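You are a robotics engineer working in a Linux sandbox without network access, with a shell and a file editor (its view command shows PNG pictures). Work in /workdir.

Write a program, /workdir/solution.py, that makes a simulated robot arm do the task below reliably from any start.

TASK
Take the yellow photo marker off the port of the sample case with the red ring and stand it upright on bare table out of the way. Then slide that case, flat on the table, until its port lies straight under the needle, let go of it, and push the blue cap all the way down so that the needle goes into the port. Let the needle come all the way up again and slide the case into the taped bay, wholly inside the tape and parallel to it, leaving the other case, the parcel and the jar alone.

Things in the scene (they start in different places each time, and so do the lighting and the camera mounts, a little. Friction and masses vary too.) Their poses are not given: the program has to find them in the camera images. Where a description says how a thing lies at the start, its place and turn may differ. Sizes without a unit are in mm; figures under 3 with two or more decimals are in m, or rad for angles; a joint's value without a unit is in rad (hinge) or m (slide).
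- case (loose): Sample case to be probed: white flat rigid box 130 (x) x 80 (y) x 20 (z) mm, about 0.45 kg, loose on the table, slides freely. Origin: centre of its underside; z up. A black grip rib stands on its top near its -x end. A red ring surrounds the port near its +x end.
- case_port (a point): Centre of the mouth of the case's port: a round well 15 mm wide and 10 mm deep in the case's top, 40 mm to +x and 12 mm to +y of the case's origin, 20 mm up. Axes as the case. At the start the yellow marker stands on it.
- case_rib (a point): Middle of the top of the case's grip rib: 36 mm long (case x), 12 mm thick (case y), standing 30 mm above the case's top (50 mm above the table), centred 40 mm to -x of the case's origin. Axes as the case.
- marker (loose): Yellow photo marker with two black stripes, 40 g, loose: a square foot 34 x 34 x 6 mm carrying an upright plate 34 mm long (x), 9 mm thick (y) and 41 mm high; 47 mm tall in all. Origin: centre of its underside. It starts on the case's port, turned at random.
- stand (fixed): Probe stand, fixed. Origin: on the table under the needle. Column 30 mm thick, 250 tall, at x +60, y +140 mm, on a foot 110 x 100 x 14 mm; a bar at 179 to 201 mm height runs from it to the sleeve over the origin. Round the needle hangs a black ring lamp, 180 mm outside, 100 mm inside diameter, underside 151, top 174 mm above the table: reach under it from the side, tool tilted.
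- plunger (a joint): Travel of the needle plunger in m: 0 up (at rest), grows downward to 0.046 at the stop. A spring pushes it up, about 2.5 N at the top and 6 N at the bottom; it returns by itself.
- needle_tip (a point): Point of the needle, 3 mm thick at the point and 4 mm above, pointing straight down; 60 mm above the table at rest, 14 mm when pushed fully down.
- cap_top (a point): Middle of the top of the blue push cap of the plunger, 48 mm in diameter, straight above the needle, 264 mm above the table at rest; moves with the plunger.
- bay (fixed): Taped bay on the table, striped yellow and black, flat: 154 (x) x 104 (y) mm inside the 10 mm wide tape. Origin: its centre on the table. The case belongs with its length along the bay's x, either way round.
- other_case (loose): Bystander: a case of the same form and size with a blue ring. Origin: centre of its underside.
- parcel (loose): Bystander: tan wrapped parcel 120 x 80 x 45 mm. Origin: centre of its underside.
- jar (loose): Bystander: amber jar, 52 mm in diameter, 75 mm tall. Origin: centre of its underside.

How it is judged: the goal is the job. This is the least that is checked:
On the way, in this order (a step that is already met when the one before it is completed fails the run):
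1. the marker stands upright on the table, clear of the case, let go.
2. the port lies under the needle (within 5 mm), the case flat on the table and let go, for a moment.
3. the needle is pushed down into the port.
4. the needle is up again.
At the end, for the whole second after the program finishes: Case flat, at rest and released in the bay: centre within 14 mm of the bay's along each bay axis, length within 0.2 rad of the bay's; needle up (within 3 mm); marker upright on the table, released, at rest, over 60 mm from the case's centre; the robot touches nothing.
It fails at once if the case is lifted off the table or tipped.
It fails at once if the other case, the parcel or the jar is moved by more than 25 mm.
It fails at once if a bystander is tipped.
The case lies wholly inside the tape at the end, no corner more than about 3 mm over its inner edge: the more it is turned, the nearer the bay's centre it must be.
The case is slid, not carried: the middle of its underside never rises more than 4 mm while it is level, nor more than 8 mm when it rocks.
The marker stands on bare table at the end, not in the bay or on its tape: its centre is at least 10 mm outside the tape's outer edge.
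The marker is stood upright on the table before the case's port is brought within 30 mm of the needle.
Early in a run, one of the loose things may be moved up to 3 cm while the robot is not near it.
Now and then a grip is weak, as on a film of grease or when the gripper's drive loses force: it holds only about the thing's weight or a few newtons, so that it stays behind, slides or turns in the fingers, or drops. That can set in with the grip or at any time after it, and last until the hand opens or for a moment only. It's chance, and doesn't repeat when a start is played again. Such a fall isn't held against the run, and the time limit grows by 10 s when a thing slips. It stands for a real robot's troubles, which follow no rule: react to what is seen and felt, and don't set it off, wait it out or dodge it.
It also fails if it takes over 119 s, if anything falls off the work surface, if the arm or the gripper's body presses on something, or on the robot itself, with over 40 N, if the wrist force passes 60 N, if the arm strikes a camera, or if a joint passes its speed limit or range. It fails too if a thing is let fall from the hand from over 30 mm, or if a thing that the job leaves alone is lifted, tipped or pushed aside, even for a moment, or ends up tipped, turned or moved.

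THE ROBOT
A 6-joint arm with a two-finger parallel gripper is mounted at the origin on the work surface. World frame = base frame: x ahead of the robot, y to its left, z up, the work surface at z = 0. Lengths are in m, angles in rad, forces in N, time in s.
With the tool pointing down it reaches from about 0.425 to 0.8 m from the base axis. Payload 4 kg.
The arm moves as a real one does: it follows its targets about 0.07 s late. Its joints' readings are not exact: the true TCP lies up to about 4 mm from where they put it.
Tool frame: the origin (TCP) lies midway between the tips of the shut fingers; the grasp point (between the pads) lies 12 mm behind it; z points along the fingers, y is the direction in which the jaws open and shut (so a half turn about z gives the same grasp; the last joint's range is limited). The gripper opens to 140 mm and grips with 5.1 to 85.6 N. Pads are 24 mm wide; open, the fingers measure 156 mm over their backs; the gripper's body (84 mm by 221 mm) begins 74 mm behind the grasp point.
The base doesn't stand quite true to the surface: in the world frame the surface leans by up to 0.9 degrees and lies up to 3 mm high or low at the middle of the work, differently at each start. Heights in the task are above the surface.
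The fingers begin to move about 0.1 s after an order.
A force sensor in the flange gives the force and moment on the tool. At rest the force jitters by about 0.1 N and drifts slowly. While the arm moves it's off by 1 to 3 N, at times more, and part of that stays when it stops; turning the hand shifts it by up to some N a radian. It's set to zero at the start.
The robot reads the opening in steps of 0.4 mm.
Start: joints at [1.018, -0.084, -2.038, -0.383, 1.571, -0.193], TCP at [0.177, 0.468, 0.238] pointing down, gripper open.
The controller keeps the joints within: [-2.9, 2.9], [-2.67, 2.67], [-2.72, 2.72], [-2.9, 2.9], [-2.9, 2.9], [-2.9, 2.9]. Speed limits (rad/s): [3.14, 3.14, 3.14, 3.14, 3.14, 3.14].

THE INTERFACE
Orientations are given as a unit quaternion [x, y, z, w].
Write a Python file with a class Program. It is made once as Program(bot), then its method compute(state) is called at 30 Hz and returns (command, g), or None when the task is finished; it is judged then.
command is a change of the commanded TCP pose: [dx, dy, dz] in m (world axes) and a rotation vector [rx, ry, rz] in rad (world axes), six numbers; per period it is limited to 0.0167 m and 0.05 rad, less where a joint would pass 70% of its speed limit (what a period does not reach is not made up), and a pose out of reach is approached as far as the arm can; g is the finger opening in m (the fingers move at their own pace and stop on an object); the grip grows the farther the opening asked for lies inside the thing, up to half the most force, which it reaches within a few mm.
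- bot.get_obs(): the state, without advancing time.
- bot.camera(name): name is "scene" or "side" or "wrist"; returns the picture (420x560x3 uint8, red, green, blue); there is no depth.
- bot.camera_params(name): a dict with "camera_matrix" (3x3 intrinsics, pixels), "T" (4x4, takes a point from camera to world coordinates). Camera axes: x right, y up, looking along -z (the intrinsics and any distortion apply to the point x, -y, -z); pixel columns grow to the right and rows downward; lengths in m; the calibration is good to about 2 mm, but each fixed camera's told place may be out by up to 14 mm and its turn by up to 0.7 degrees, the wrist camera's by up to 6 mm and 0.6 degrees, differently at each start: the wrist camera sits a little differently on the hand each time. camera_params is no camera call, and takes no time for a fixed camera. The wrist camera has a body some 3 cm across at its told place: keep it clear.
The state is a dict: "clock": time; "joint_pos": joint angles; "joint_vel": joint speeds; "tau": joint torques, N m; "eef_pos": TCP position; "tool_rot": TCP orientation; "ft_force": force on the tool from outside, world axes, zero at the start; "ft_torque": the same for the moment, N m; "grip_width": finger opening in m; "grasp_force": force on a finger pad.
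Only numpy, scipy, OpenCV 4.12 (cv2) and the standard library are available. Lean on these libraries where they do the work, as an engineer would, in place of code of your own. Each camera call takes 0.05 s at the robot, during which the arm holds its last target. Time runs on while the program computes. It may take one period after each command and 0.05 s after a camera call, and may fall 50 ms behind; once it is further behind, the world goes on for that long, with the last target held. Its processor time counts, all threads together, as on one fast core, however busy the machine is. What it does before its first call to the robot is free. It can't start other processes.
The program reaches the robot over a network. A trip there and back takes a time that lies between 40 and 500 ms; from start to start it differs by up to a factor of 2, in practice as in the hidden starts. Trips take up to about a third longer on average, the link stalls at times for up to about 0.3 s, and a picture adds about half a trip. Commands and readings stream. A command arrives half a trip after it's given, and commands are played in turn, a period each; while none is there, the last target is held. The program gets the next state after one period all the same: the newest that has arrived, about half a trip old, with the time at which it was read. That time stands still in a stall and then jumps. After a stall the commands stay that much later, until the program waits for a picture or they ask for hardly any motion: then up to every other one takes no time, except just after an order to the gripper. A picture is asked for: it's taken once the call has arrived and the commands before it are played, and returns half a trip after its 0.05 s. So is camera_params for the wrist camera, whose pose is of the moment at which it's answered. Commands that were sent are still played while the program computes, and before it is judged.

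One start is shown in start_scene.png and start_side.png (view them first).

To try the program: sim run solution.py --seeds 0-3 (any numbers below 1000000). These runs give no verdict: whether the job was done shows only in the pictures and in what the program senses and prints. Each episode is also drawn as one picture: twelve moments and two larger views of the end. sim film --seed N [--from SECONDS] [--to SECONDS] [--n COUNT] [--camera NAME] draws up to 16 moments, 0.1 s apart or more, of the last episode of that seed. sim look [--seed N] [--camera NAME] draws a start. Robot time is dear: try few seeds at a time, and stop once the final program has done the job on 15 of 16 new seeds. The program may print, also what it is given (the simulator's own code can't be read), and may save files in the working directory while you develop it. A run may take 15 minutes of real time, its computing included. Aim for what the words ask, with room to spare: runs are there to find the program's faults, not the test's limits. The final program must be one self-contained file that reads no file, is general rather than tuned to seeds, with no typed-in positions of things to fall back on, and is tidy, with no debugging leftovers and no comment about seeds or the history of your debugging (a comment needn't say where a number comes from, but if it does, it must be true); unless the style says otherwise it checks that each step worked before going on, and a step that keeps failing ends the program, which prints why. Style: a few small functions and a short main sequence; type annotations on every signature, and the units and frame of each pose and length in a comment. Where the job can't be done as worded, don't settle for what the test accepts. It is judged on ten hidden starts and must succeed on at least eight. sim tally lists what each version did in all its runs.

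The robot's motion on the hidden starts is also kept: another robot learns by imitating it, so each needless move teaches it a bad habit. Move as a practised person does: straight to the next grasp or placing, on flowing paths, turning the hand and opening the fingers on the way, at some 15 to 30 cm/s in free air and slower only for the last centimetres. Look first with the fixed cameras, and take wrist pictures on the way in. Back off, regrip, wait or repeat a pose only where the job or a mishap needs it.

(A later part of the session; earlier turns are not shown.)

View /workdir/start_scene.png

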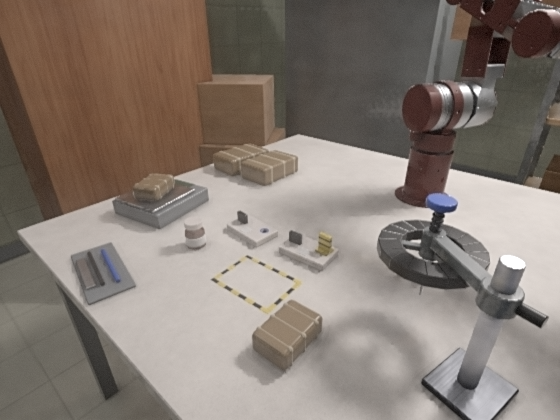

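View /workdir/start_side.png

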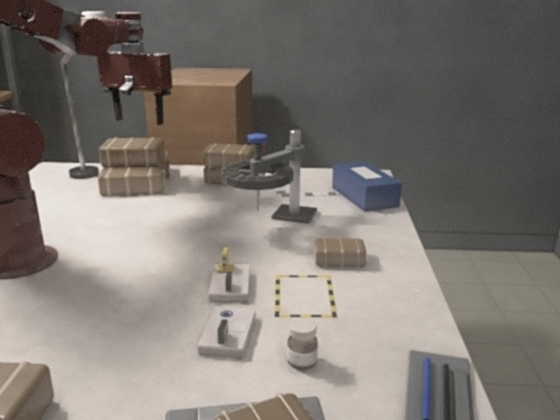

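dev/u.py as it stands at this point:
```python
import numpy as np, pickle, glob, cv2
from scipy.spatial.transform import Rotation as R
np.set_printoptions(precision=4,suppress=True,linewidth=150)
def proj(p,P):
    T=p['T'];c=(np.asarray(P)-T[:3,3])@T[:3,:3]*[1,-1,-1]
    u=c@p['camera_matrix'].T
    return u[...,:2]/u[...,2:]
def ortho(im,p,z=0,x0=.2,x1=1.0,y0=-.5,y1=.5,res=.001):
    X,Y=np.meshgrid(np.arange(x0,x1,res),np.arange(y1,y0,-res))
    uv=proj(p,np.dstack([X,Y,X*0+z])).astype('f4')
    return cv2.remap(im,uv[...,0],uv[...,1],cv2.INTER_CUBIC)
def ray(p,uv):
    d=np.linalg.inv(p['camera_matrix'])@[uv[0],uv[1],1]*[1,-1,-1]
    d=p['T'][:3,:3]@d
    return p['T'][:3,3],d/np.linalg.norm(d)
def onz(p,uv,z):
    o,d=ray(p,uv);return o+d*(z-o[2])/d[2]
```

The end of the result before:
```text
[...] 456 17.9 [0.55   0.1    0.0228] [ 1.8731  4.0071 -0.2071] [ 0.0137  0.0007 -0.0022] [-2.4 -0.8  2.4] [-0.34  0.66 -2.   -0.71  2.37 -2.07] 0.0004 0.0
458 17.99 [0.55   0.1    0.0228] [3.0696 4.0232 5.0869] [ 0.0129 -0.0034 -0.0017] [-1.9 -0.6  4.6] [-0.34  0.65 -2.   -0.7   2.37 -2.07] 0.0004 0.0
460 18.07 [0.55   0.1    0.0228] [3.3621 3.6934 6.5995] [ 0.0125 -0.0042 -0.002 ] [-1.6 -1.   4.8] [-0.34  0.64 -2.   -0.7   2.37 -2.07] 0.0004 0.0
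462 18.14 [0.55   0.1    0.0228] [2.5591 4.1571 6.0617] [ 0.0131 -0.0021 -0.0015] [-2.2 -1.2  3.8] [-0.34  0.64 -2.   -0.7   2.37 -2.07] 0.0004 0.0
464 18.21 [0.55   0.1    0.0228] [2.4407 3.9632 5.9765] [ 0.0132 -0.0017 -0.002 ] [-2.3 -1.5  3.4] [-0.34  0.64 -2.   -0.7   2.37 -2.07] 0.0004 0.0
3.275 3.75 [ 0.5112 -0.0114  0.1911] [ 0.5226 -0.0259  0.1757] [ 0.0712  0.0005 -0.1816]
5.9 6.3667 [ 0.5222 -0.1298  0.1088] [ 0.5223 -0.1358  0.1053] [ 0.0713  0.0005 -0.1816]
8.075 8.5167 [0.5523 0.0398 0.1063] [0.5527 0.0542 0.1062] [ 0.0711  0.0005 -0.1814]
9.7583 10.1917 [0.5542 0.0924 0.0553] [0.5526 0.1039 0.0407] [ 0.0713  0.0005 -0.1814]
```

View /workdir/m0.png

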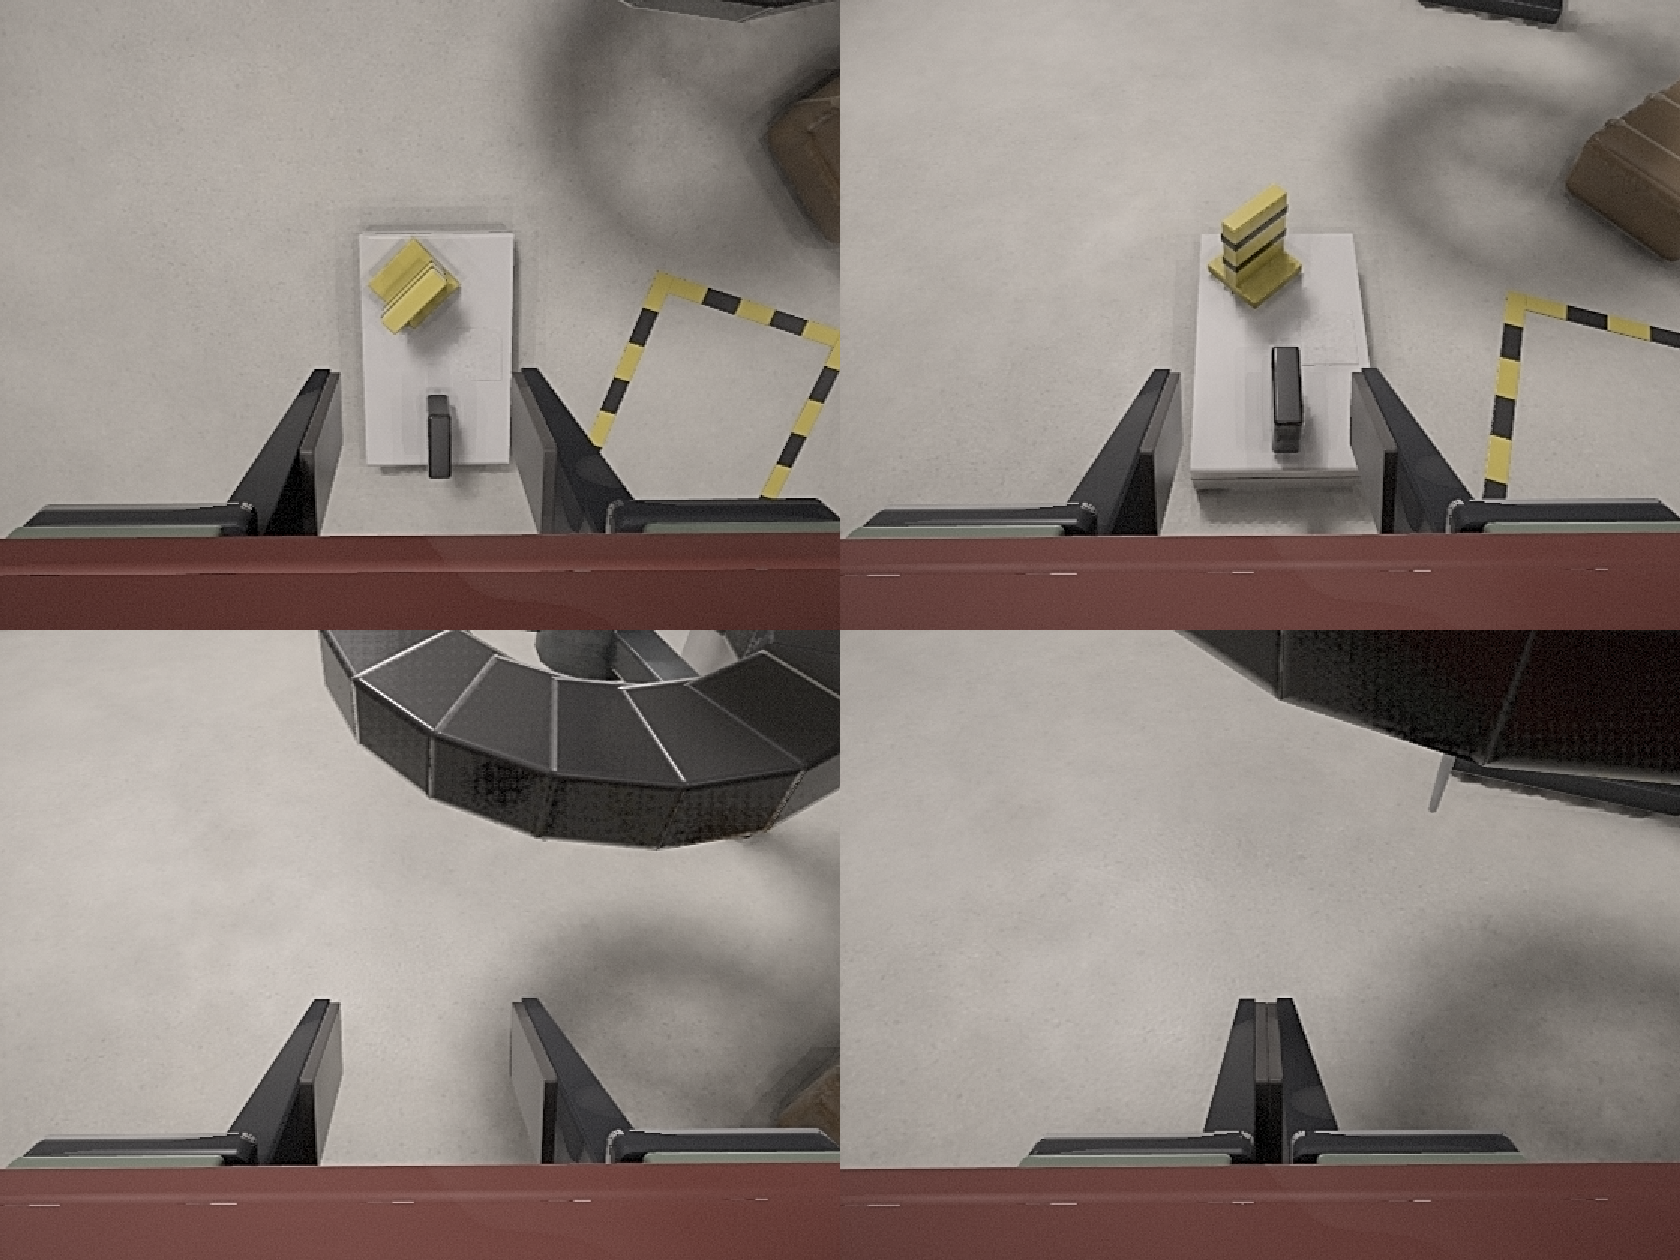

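```bash
cd /workdir/dev; cat > c.py <<'E'
from u import *
fs=sorted(glob.glob('../data/s0*.pkl'))
for n in('scene','side'):
    os=[]
    for f in fs:
        d=pickle.load(open(f,'rb'))
        o=ortho(*d[n],z=0.02,x0=.35,x1=.9,y0=-.45,y1=.45,res=.002)
        for k in range(25,450,50): o[k]=o[k]*.8
        for k in range(25,275,50): o[:,k]=o[:,k]*.8
        cv2.putText(o,f[-7:-4],(5,15),0,.5,(255,0,0))
        os.append(o)
    os+= [os[0]*0]*2
    cv2.imwrite(f'../m_{n}.png',np.vstack([np.hstack(os[i:i+6]) for i in (0,6,12)])[...,::-1])
E
python3 c.py
```

View /workdir/m_side.png

View /workdir/m_scene.png

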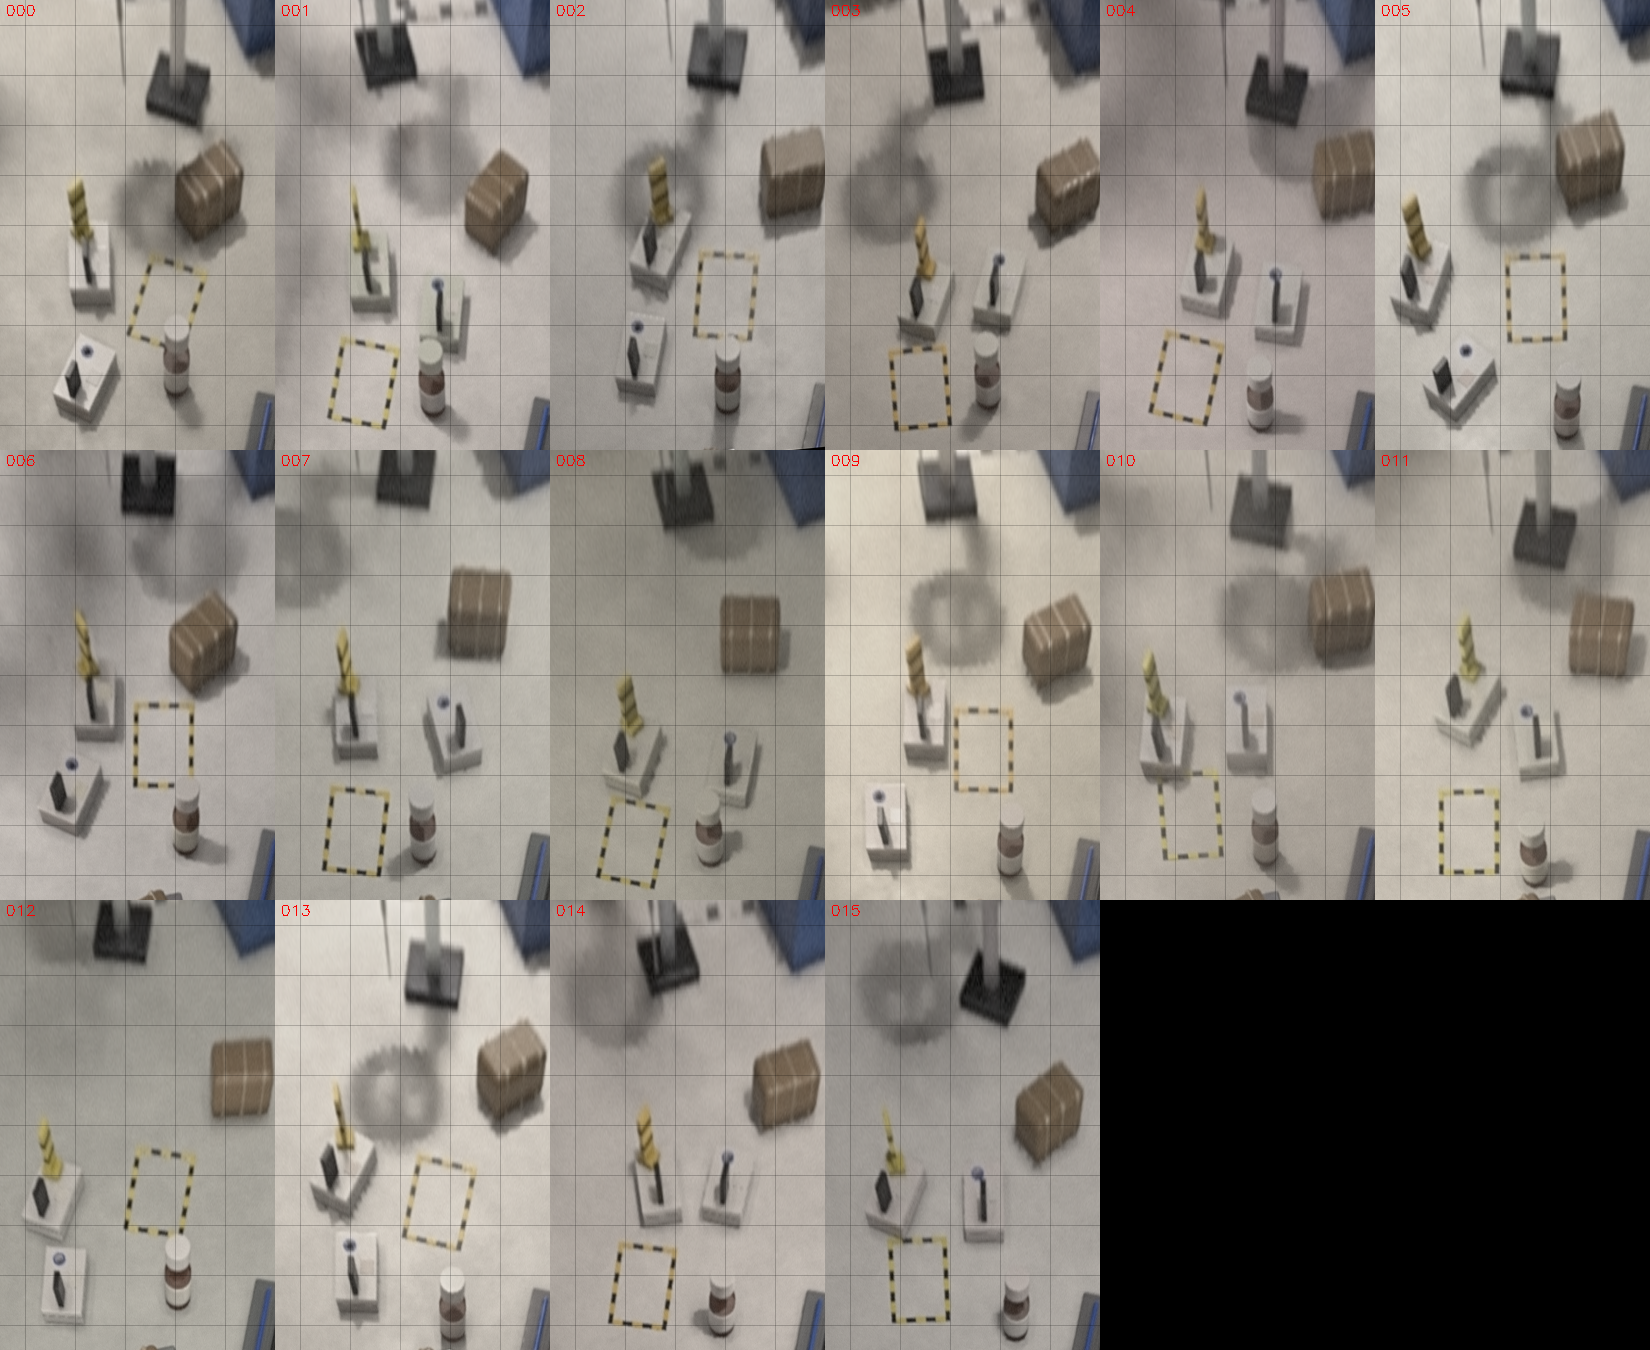

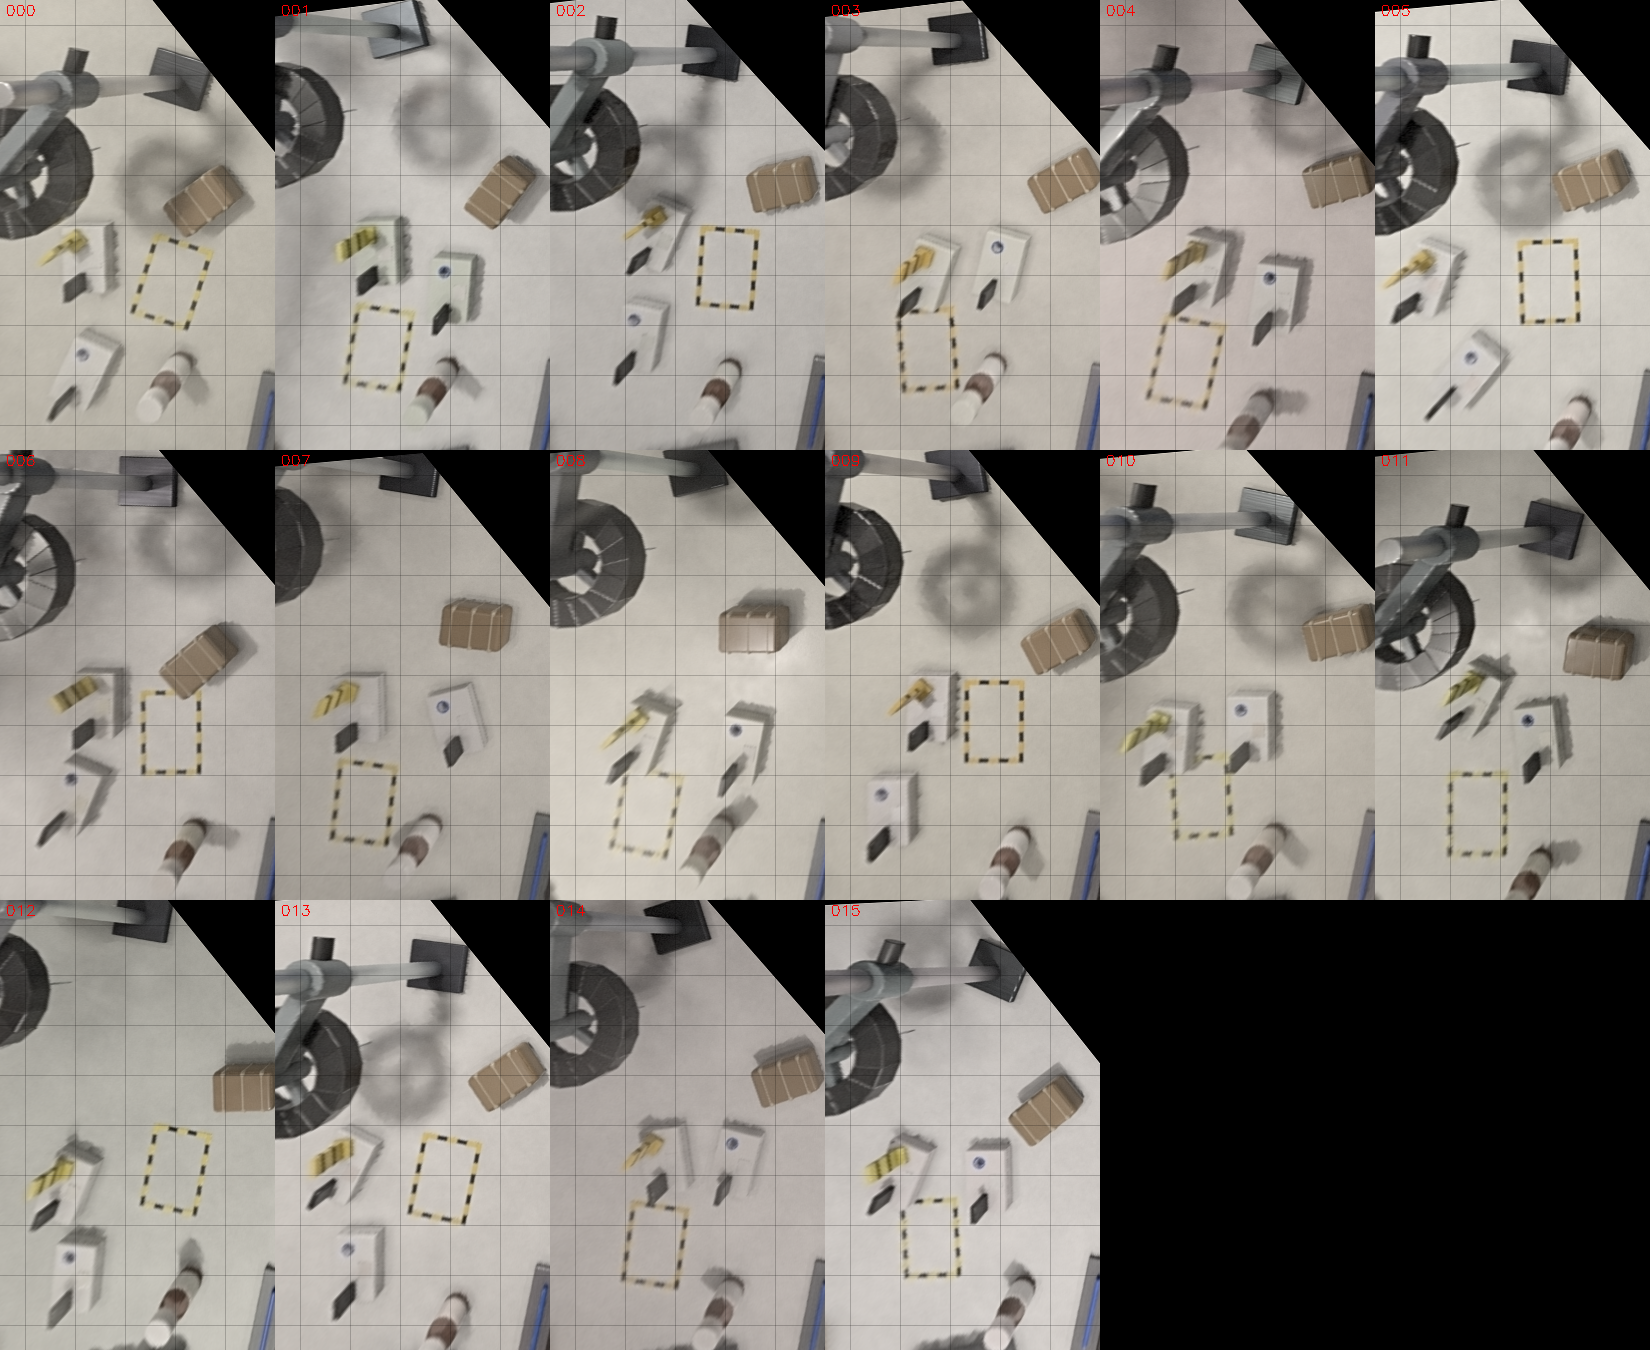

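```bash
cd /workdir/dev; cat > kin.py <<'E'
from u import *
from scipy.optimize import least_squares
def fk(q,p):
    d1,a2,a3,d4,d5,d6,o6=p
    r=R.from_euler('z',q[0]); x=np.array([0,0,d1])
    r=r*R.from_euler('y',q[1]); x=x+r.apply([0,0,a2]); el=x
    r=r*R.from_euler('y',-q[2]); x=x+r.apply([0,0,a3])
    r=r*R.from_euler('y',q[3]); x=x+r.apply([0,d4,d5]); w=x
    r=r*R.from_euler('z',S5*(q[4]-np.pi/2)); x=x+r.apply([d6,0,0])
    r=r*R.from_euler('y',np.pi/2)*R.from_euler('z',q[5]+o6)
    return x,r,el,w
S5=1
if __name__=='__main__':
  log,pics=pickle.load(open('../data/p1.pkl','rb'))
  L=[l[0] for l in log[::6]]
  for S5 in(1,-1):
   for o in (0,1.57,3.14,-1.57):
    def res(p):
        o=[]
        for s in L:
            x,r,_,_=fk(s['joint_pos'],p);o+=[x-s['eef_pos'],.2*(r*R.from_quat(s['tool_rot']).inv()).as_rotvec()]
        return np.concatenate(o)
    r=least_squares(res,[.3,.4,.4,.1,.1,.3,o]);print(S5,r.x,np.abs(r.fun).max())
E
python3 kin.py; python3 - <<'E'
from u import *
fs=sorted(glob.glob('../data/s0*.pkl'))
o=[]
for f in fs[:12]:
    im=pickle.load(open(f,'rb'))['wrist'][0]
    o.append(cv2.resize(np.hstack([im[220:370,0:140],im[220:370,420:560]]),None,fx=2,fy=2,interpolation=cv2.INTER_CUBIC))
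cv2.imwrite('../m0.png',np.vstack([np.hstack(o[i:i+3]) for i in (0,3,6,9)])[...,::-1])
E
```

View /workdir/m0.png

```text
1 [0.3015 0.3155 0.3128 0.0957 0.2271 0.2605 3.1416] 5.759237884227704e-11
1 [0.3015 0.3155 0.3128 0.0957 0.2271 0.2605 3.1416] 3.3264358728195437e-10
1 [0.3015 0.3155 0.3128 0.0957 0.2271 0.2605 3.1416] 2.198456555690953e-10
1 [ 0.3015  0.3155  0.3128  0.0957  0.2271  0.2605 -3.1416] 2.6029897603095315e-10
-1 [ 0.0848  0.0796  0.1599  0.1288  0.3207 -0.1917  3.1416] 0.2830047971272074
-1 [ 0.0848  0.0796  0.1599  0.1288  0.3207 -0.1917  3.1416] 0.28300366812106964
-1 [ 0.0848  0.0796  0.1599  0.1288  0.3207 -0.1917  3.1416] 0.2830042322422914
-1 [ 0.0848  0.0796  0.1599  0.1288  0.3207 -0.1917 -3.1416] 0.2830088610776403
```

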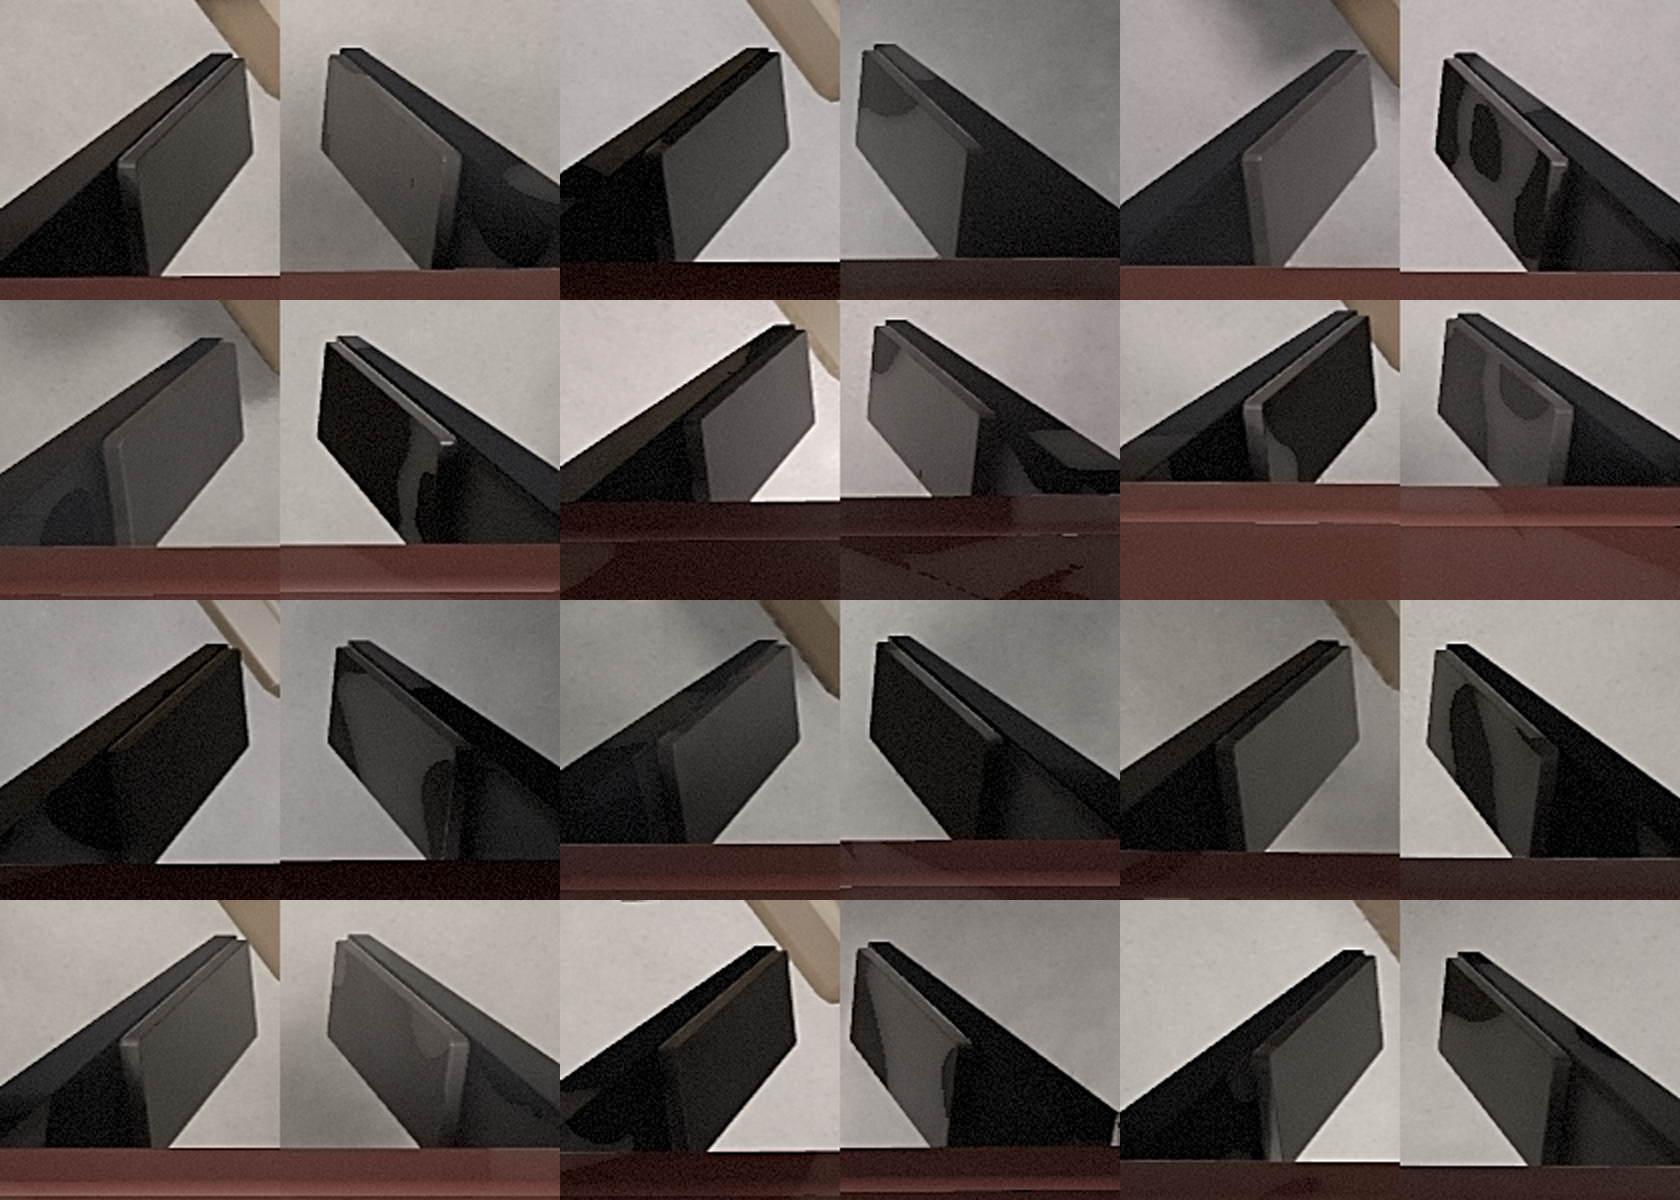

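```bash
cd /workdir/dev; cat > ik.py <<'E'
from u import *
from kin import fk
from scipy.optimize import least_squares
P=[0.3015,0.3155,0.3128,0.0957,0.2271,0.2605,np.pi]
def rot(yaw,tilt): return R.from_euler('ZYX',[yaw,-tilt,np.pi])
def ik(p,r):
    def res(q):
        x,rr,_,_=fk(q,P);return np.r_[x-p,.2*(rr*r.inv()).as_rotvec()]
    s=least_squares(res,[-.3,.5,-2,-.5,1.8,-2]);q=s.x;w=fk(q,P)[3]
    j4=w-(R.from_euler('z',q[0])*R.from_euler('y',q[1]-q[2]+q[3])).apply([0,P[3],P[4]])
    return q,np.hypot(*j4[:2]),j4[2],s.cost>1e-9
def show(p,y,t):
    q,r,z,bad=ik(np.array(p),rot(np.radians(y),np.radians(t)));print(p,y,t,q.round(2),'j4 r,z',round(r,3),round(z,3),'BAD'*bad)
if __name__=='__main__':
  show([.425,0,.02],90,0)
  for p in([.44,-.08,.045],[.45,0,.045],[.58,-.08,.045]):
    for y in(40,60,90,120,135,150):
        for t in(20,35): show(p,y,t)
  for p in([.43,-.17,.04],[.57,-.17,.04],[.45,-.05,.04],[.43,-.23,.09]):
    for y in(55,80,100,110): show(p,y,52)
  for p in([.48,.22,.04],[.48,.3,.29],[.48,.17,.29],[.6,.1,.04]):
    for y in(70,85,100): show(p,y,52)
  for p in([.5,-.36,.04],[.7,-.18,.04]):
    for y in(70,100,110):
      for t in (0,20): show(p,y,t)
E
python3 ik.py
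```

```text
Traceback (most recent call last):
  File "/workdir/dev/ik.py", line 15, in <module>
    show([.425,0,.02],90,0)
    ~~~~^^^^^^^^^^^^^^^^^^^
  File "/workdir/dev/ik.py", line 13, in show
    q,r,z,bad=ik(np.array(p),rot(np.radians(y),np.radians(t)));print(p,y,t,q.round(2),'j4 r,z',round(r,3),round(z,3),'BAD'*bad)
                                                                                                                     ~~~~~^~~~
TypeError: can't multiply sequence by non-int of type 'numpy.bool'
```

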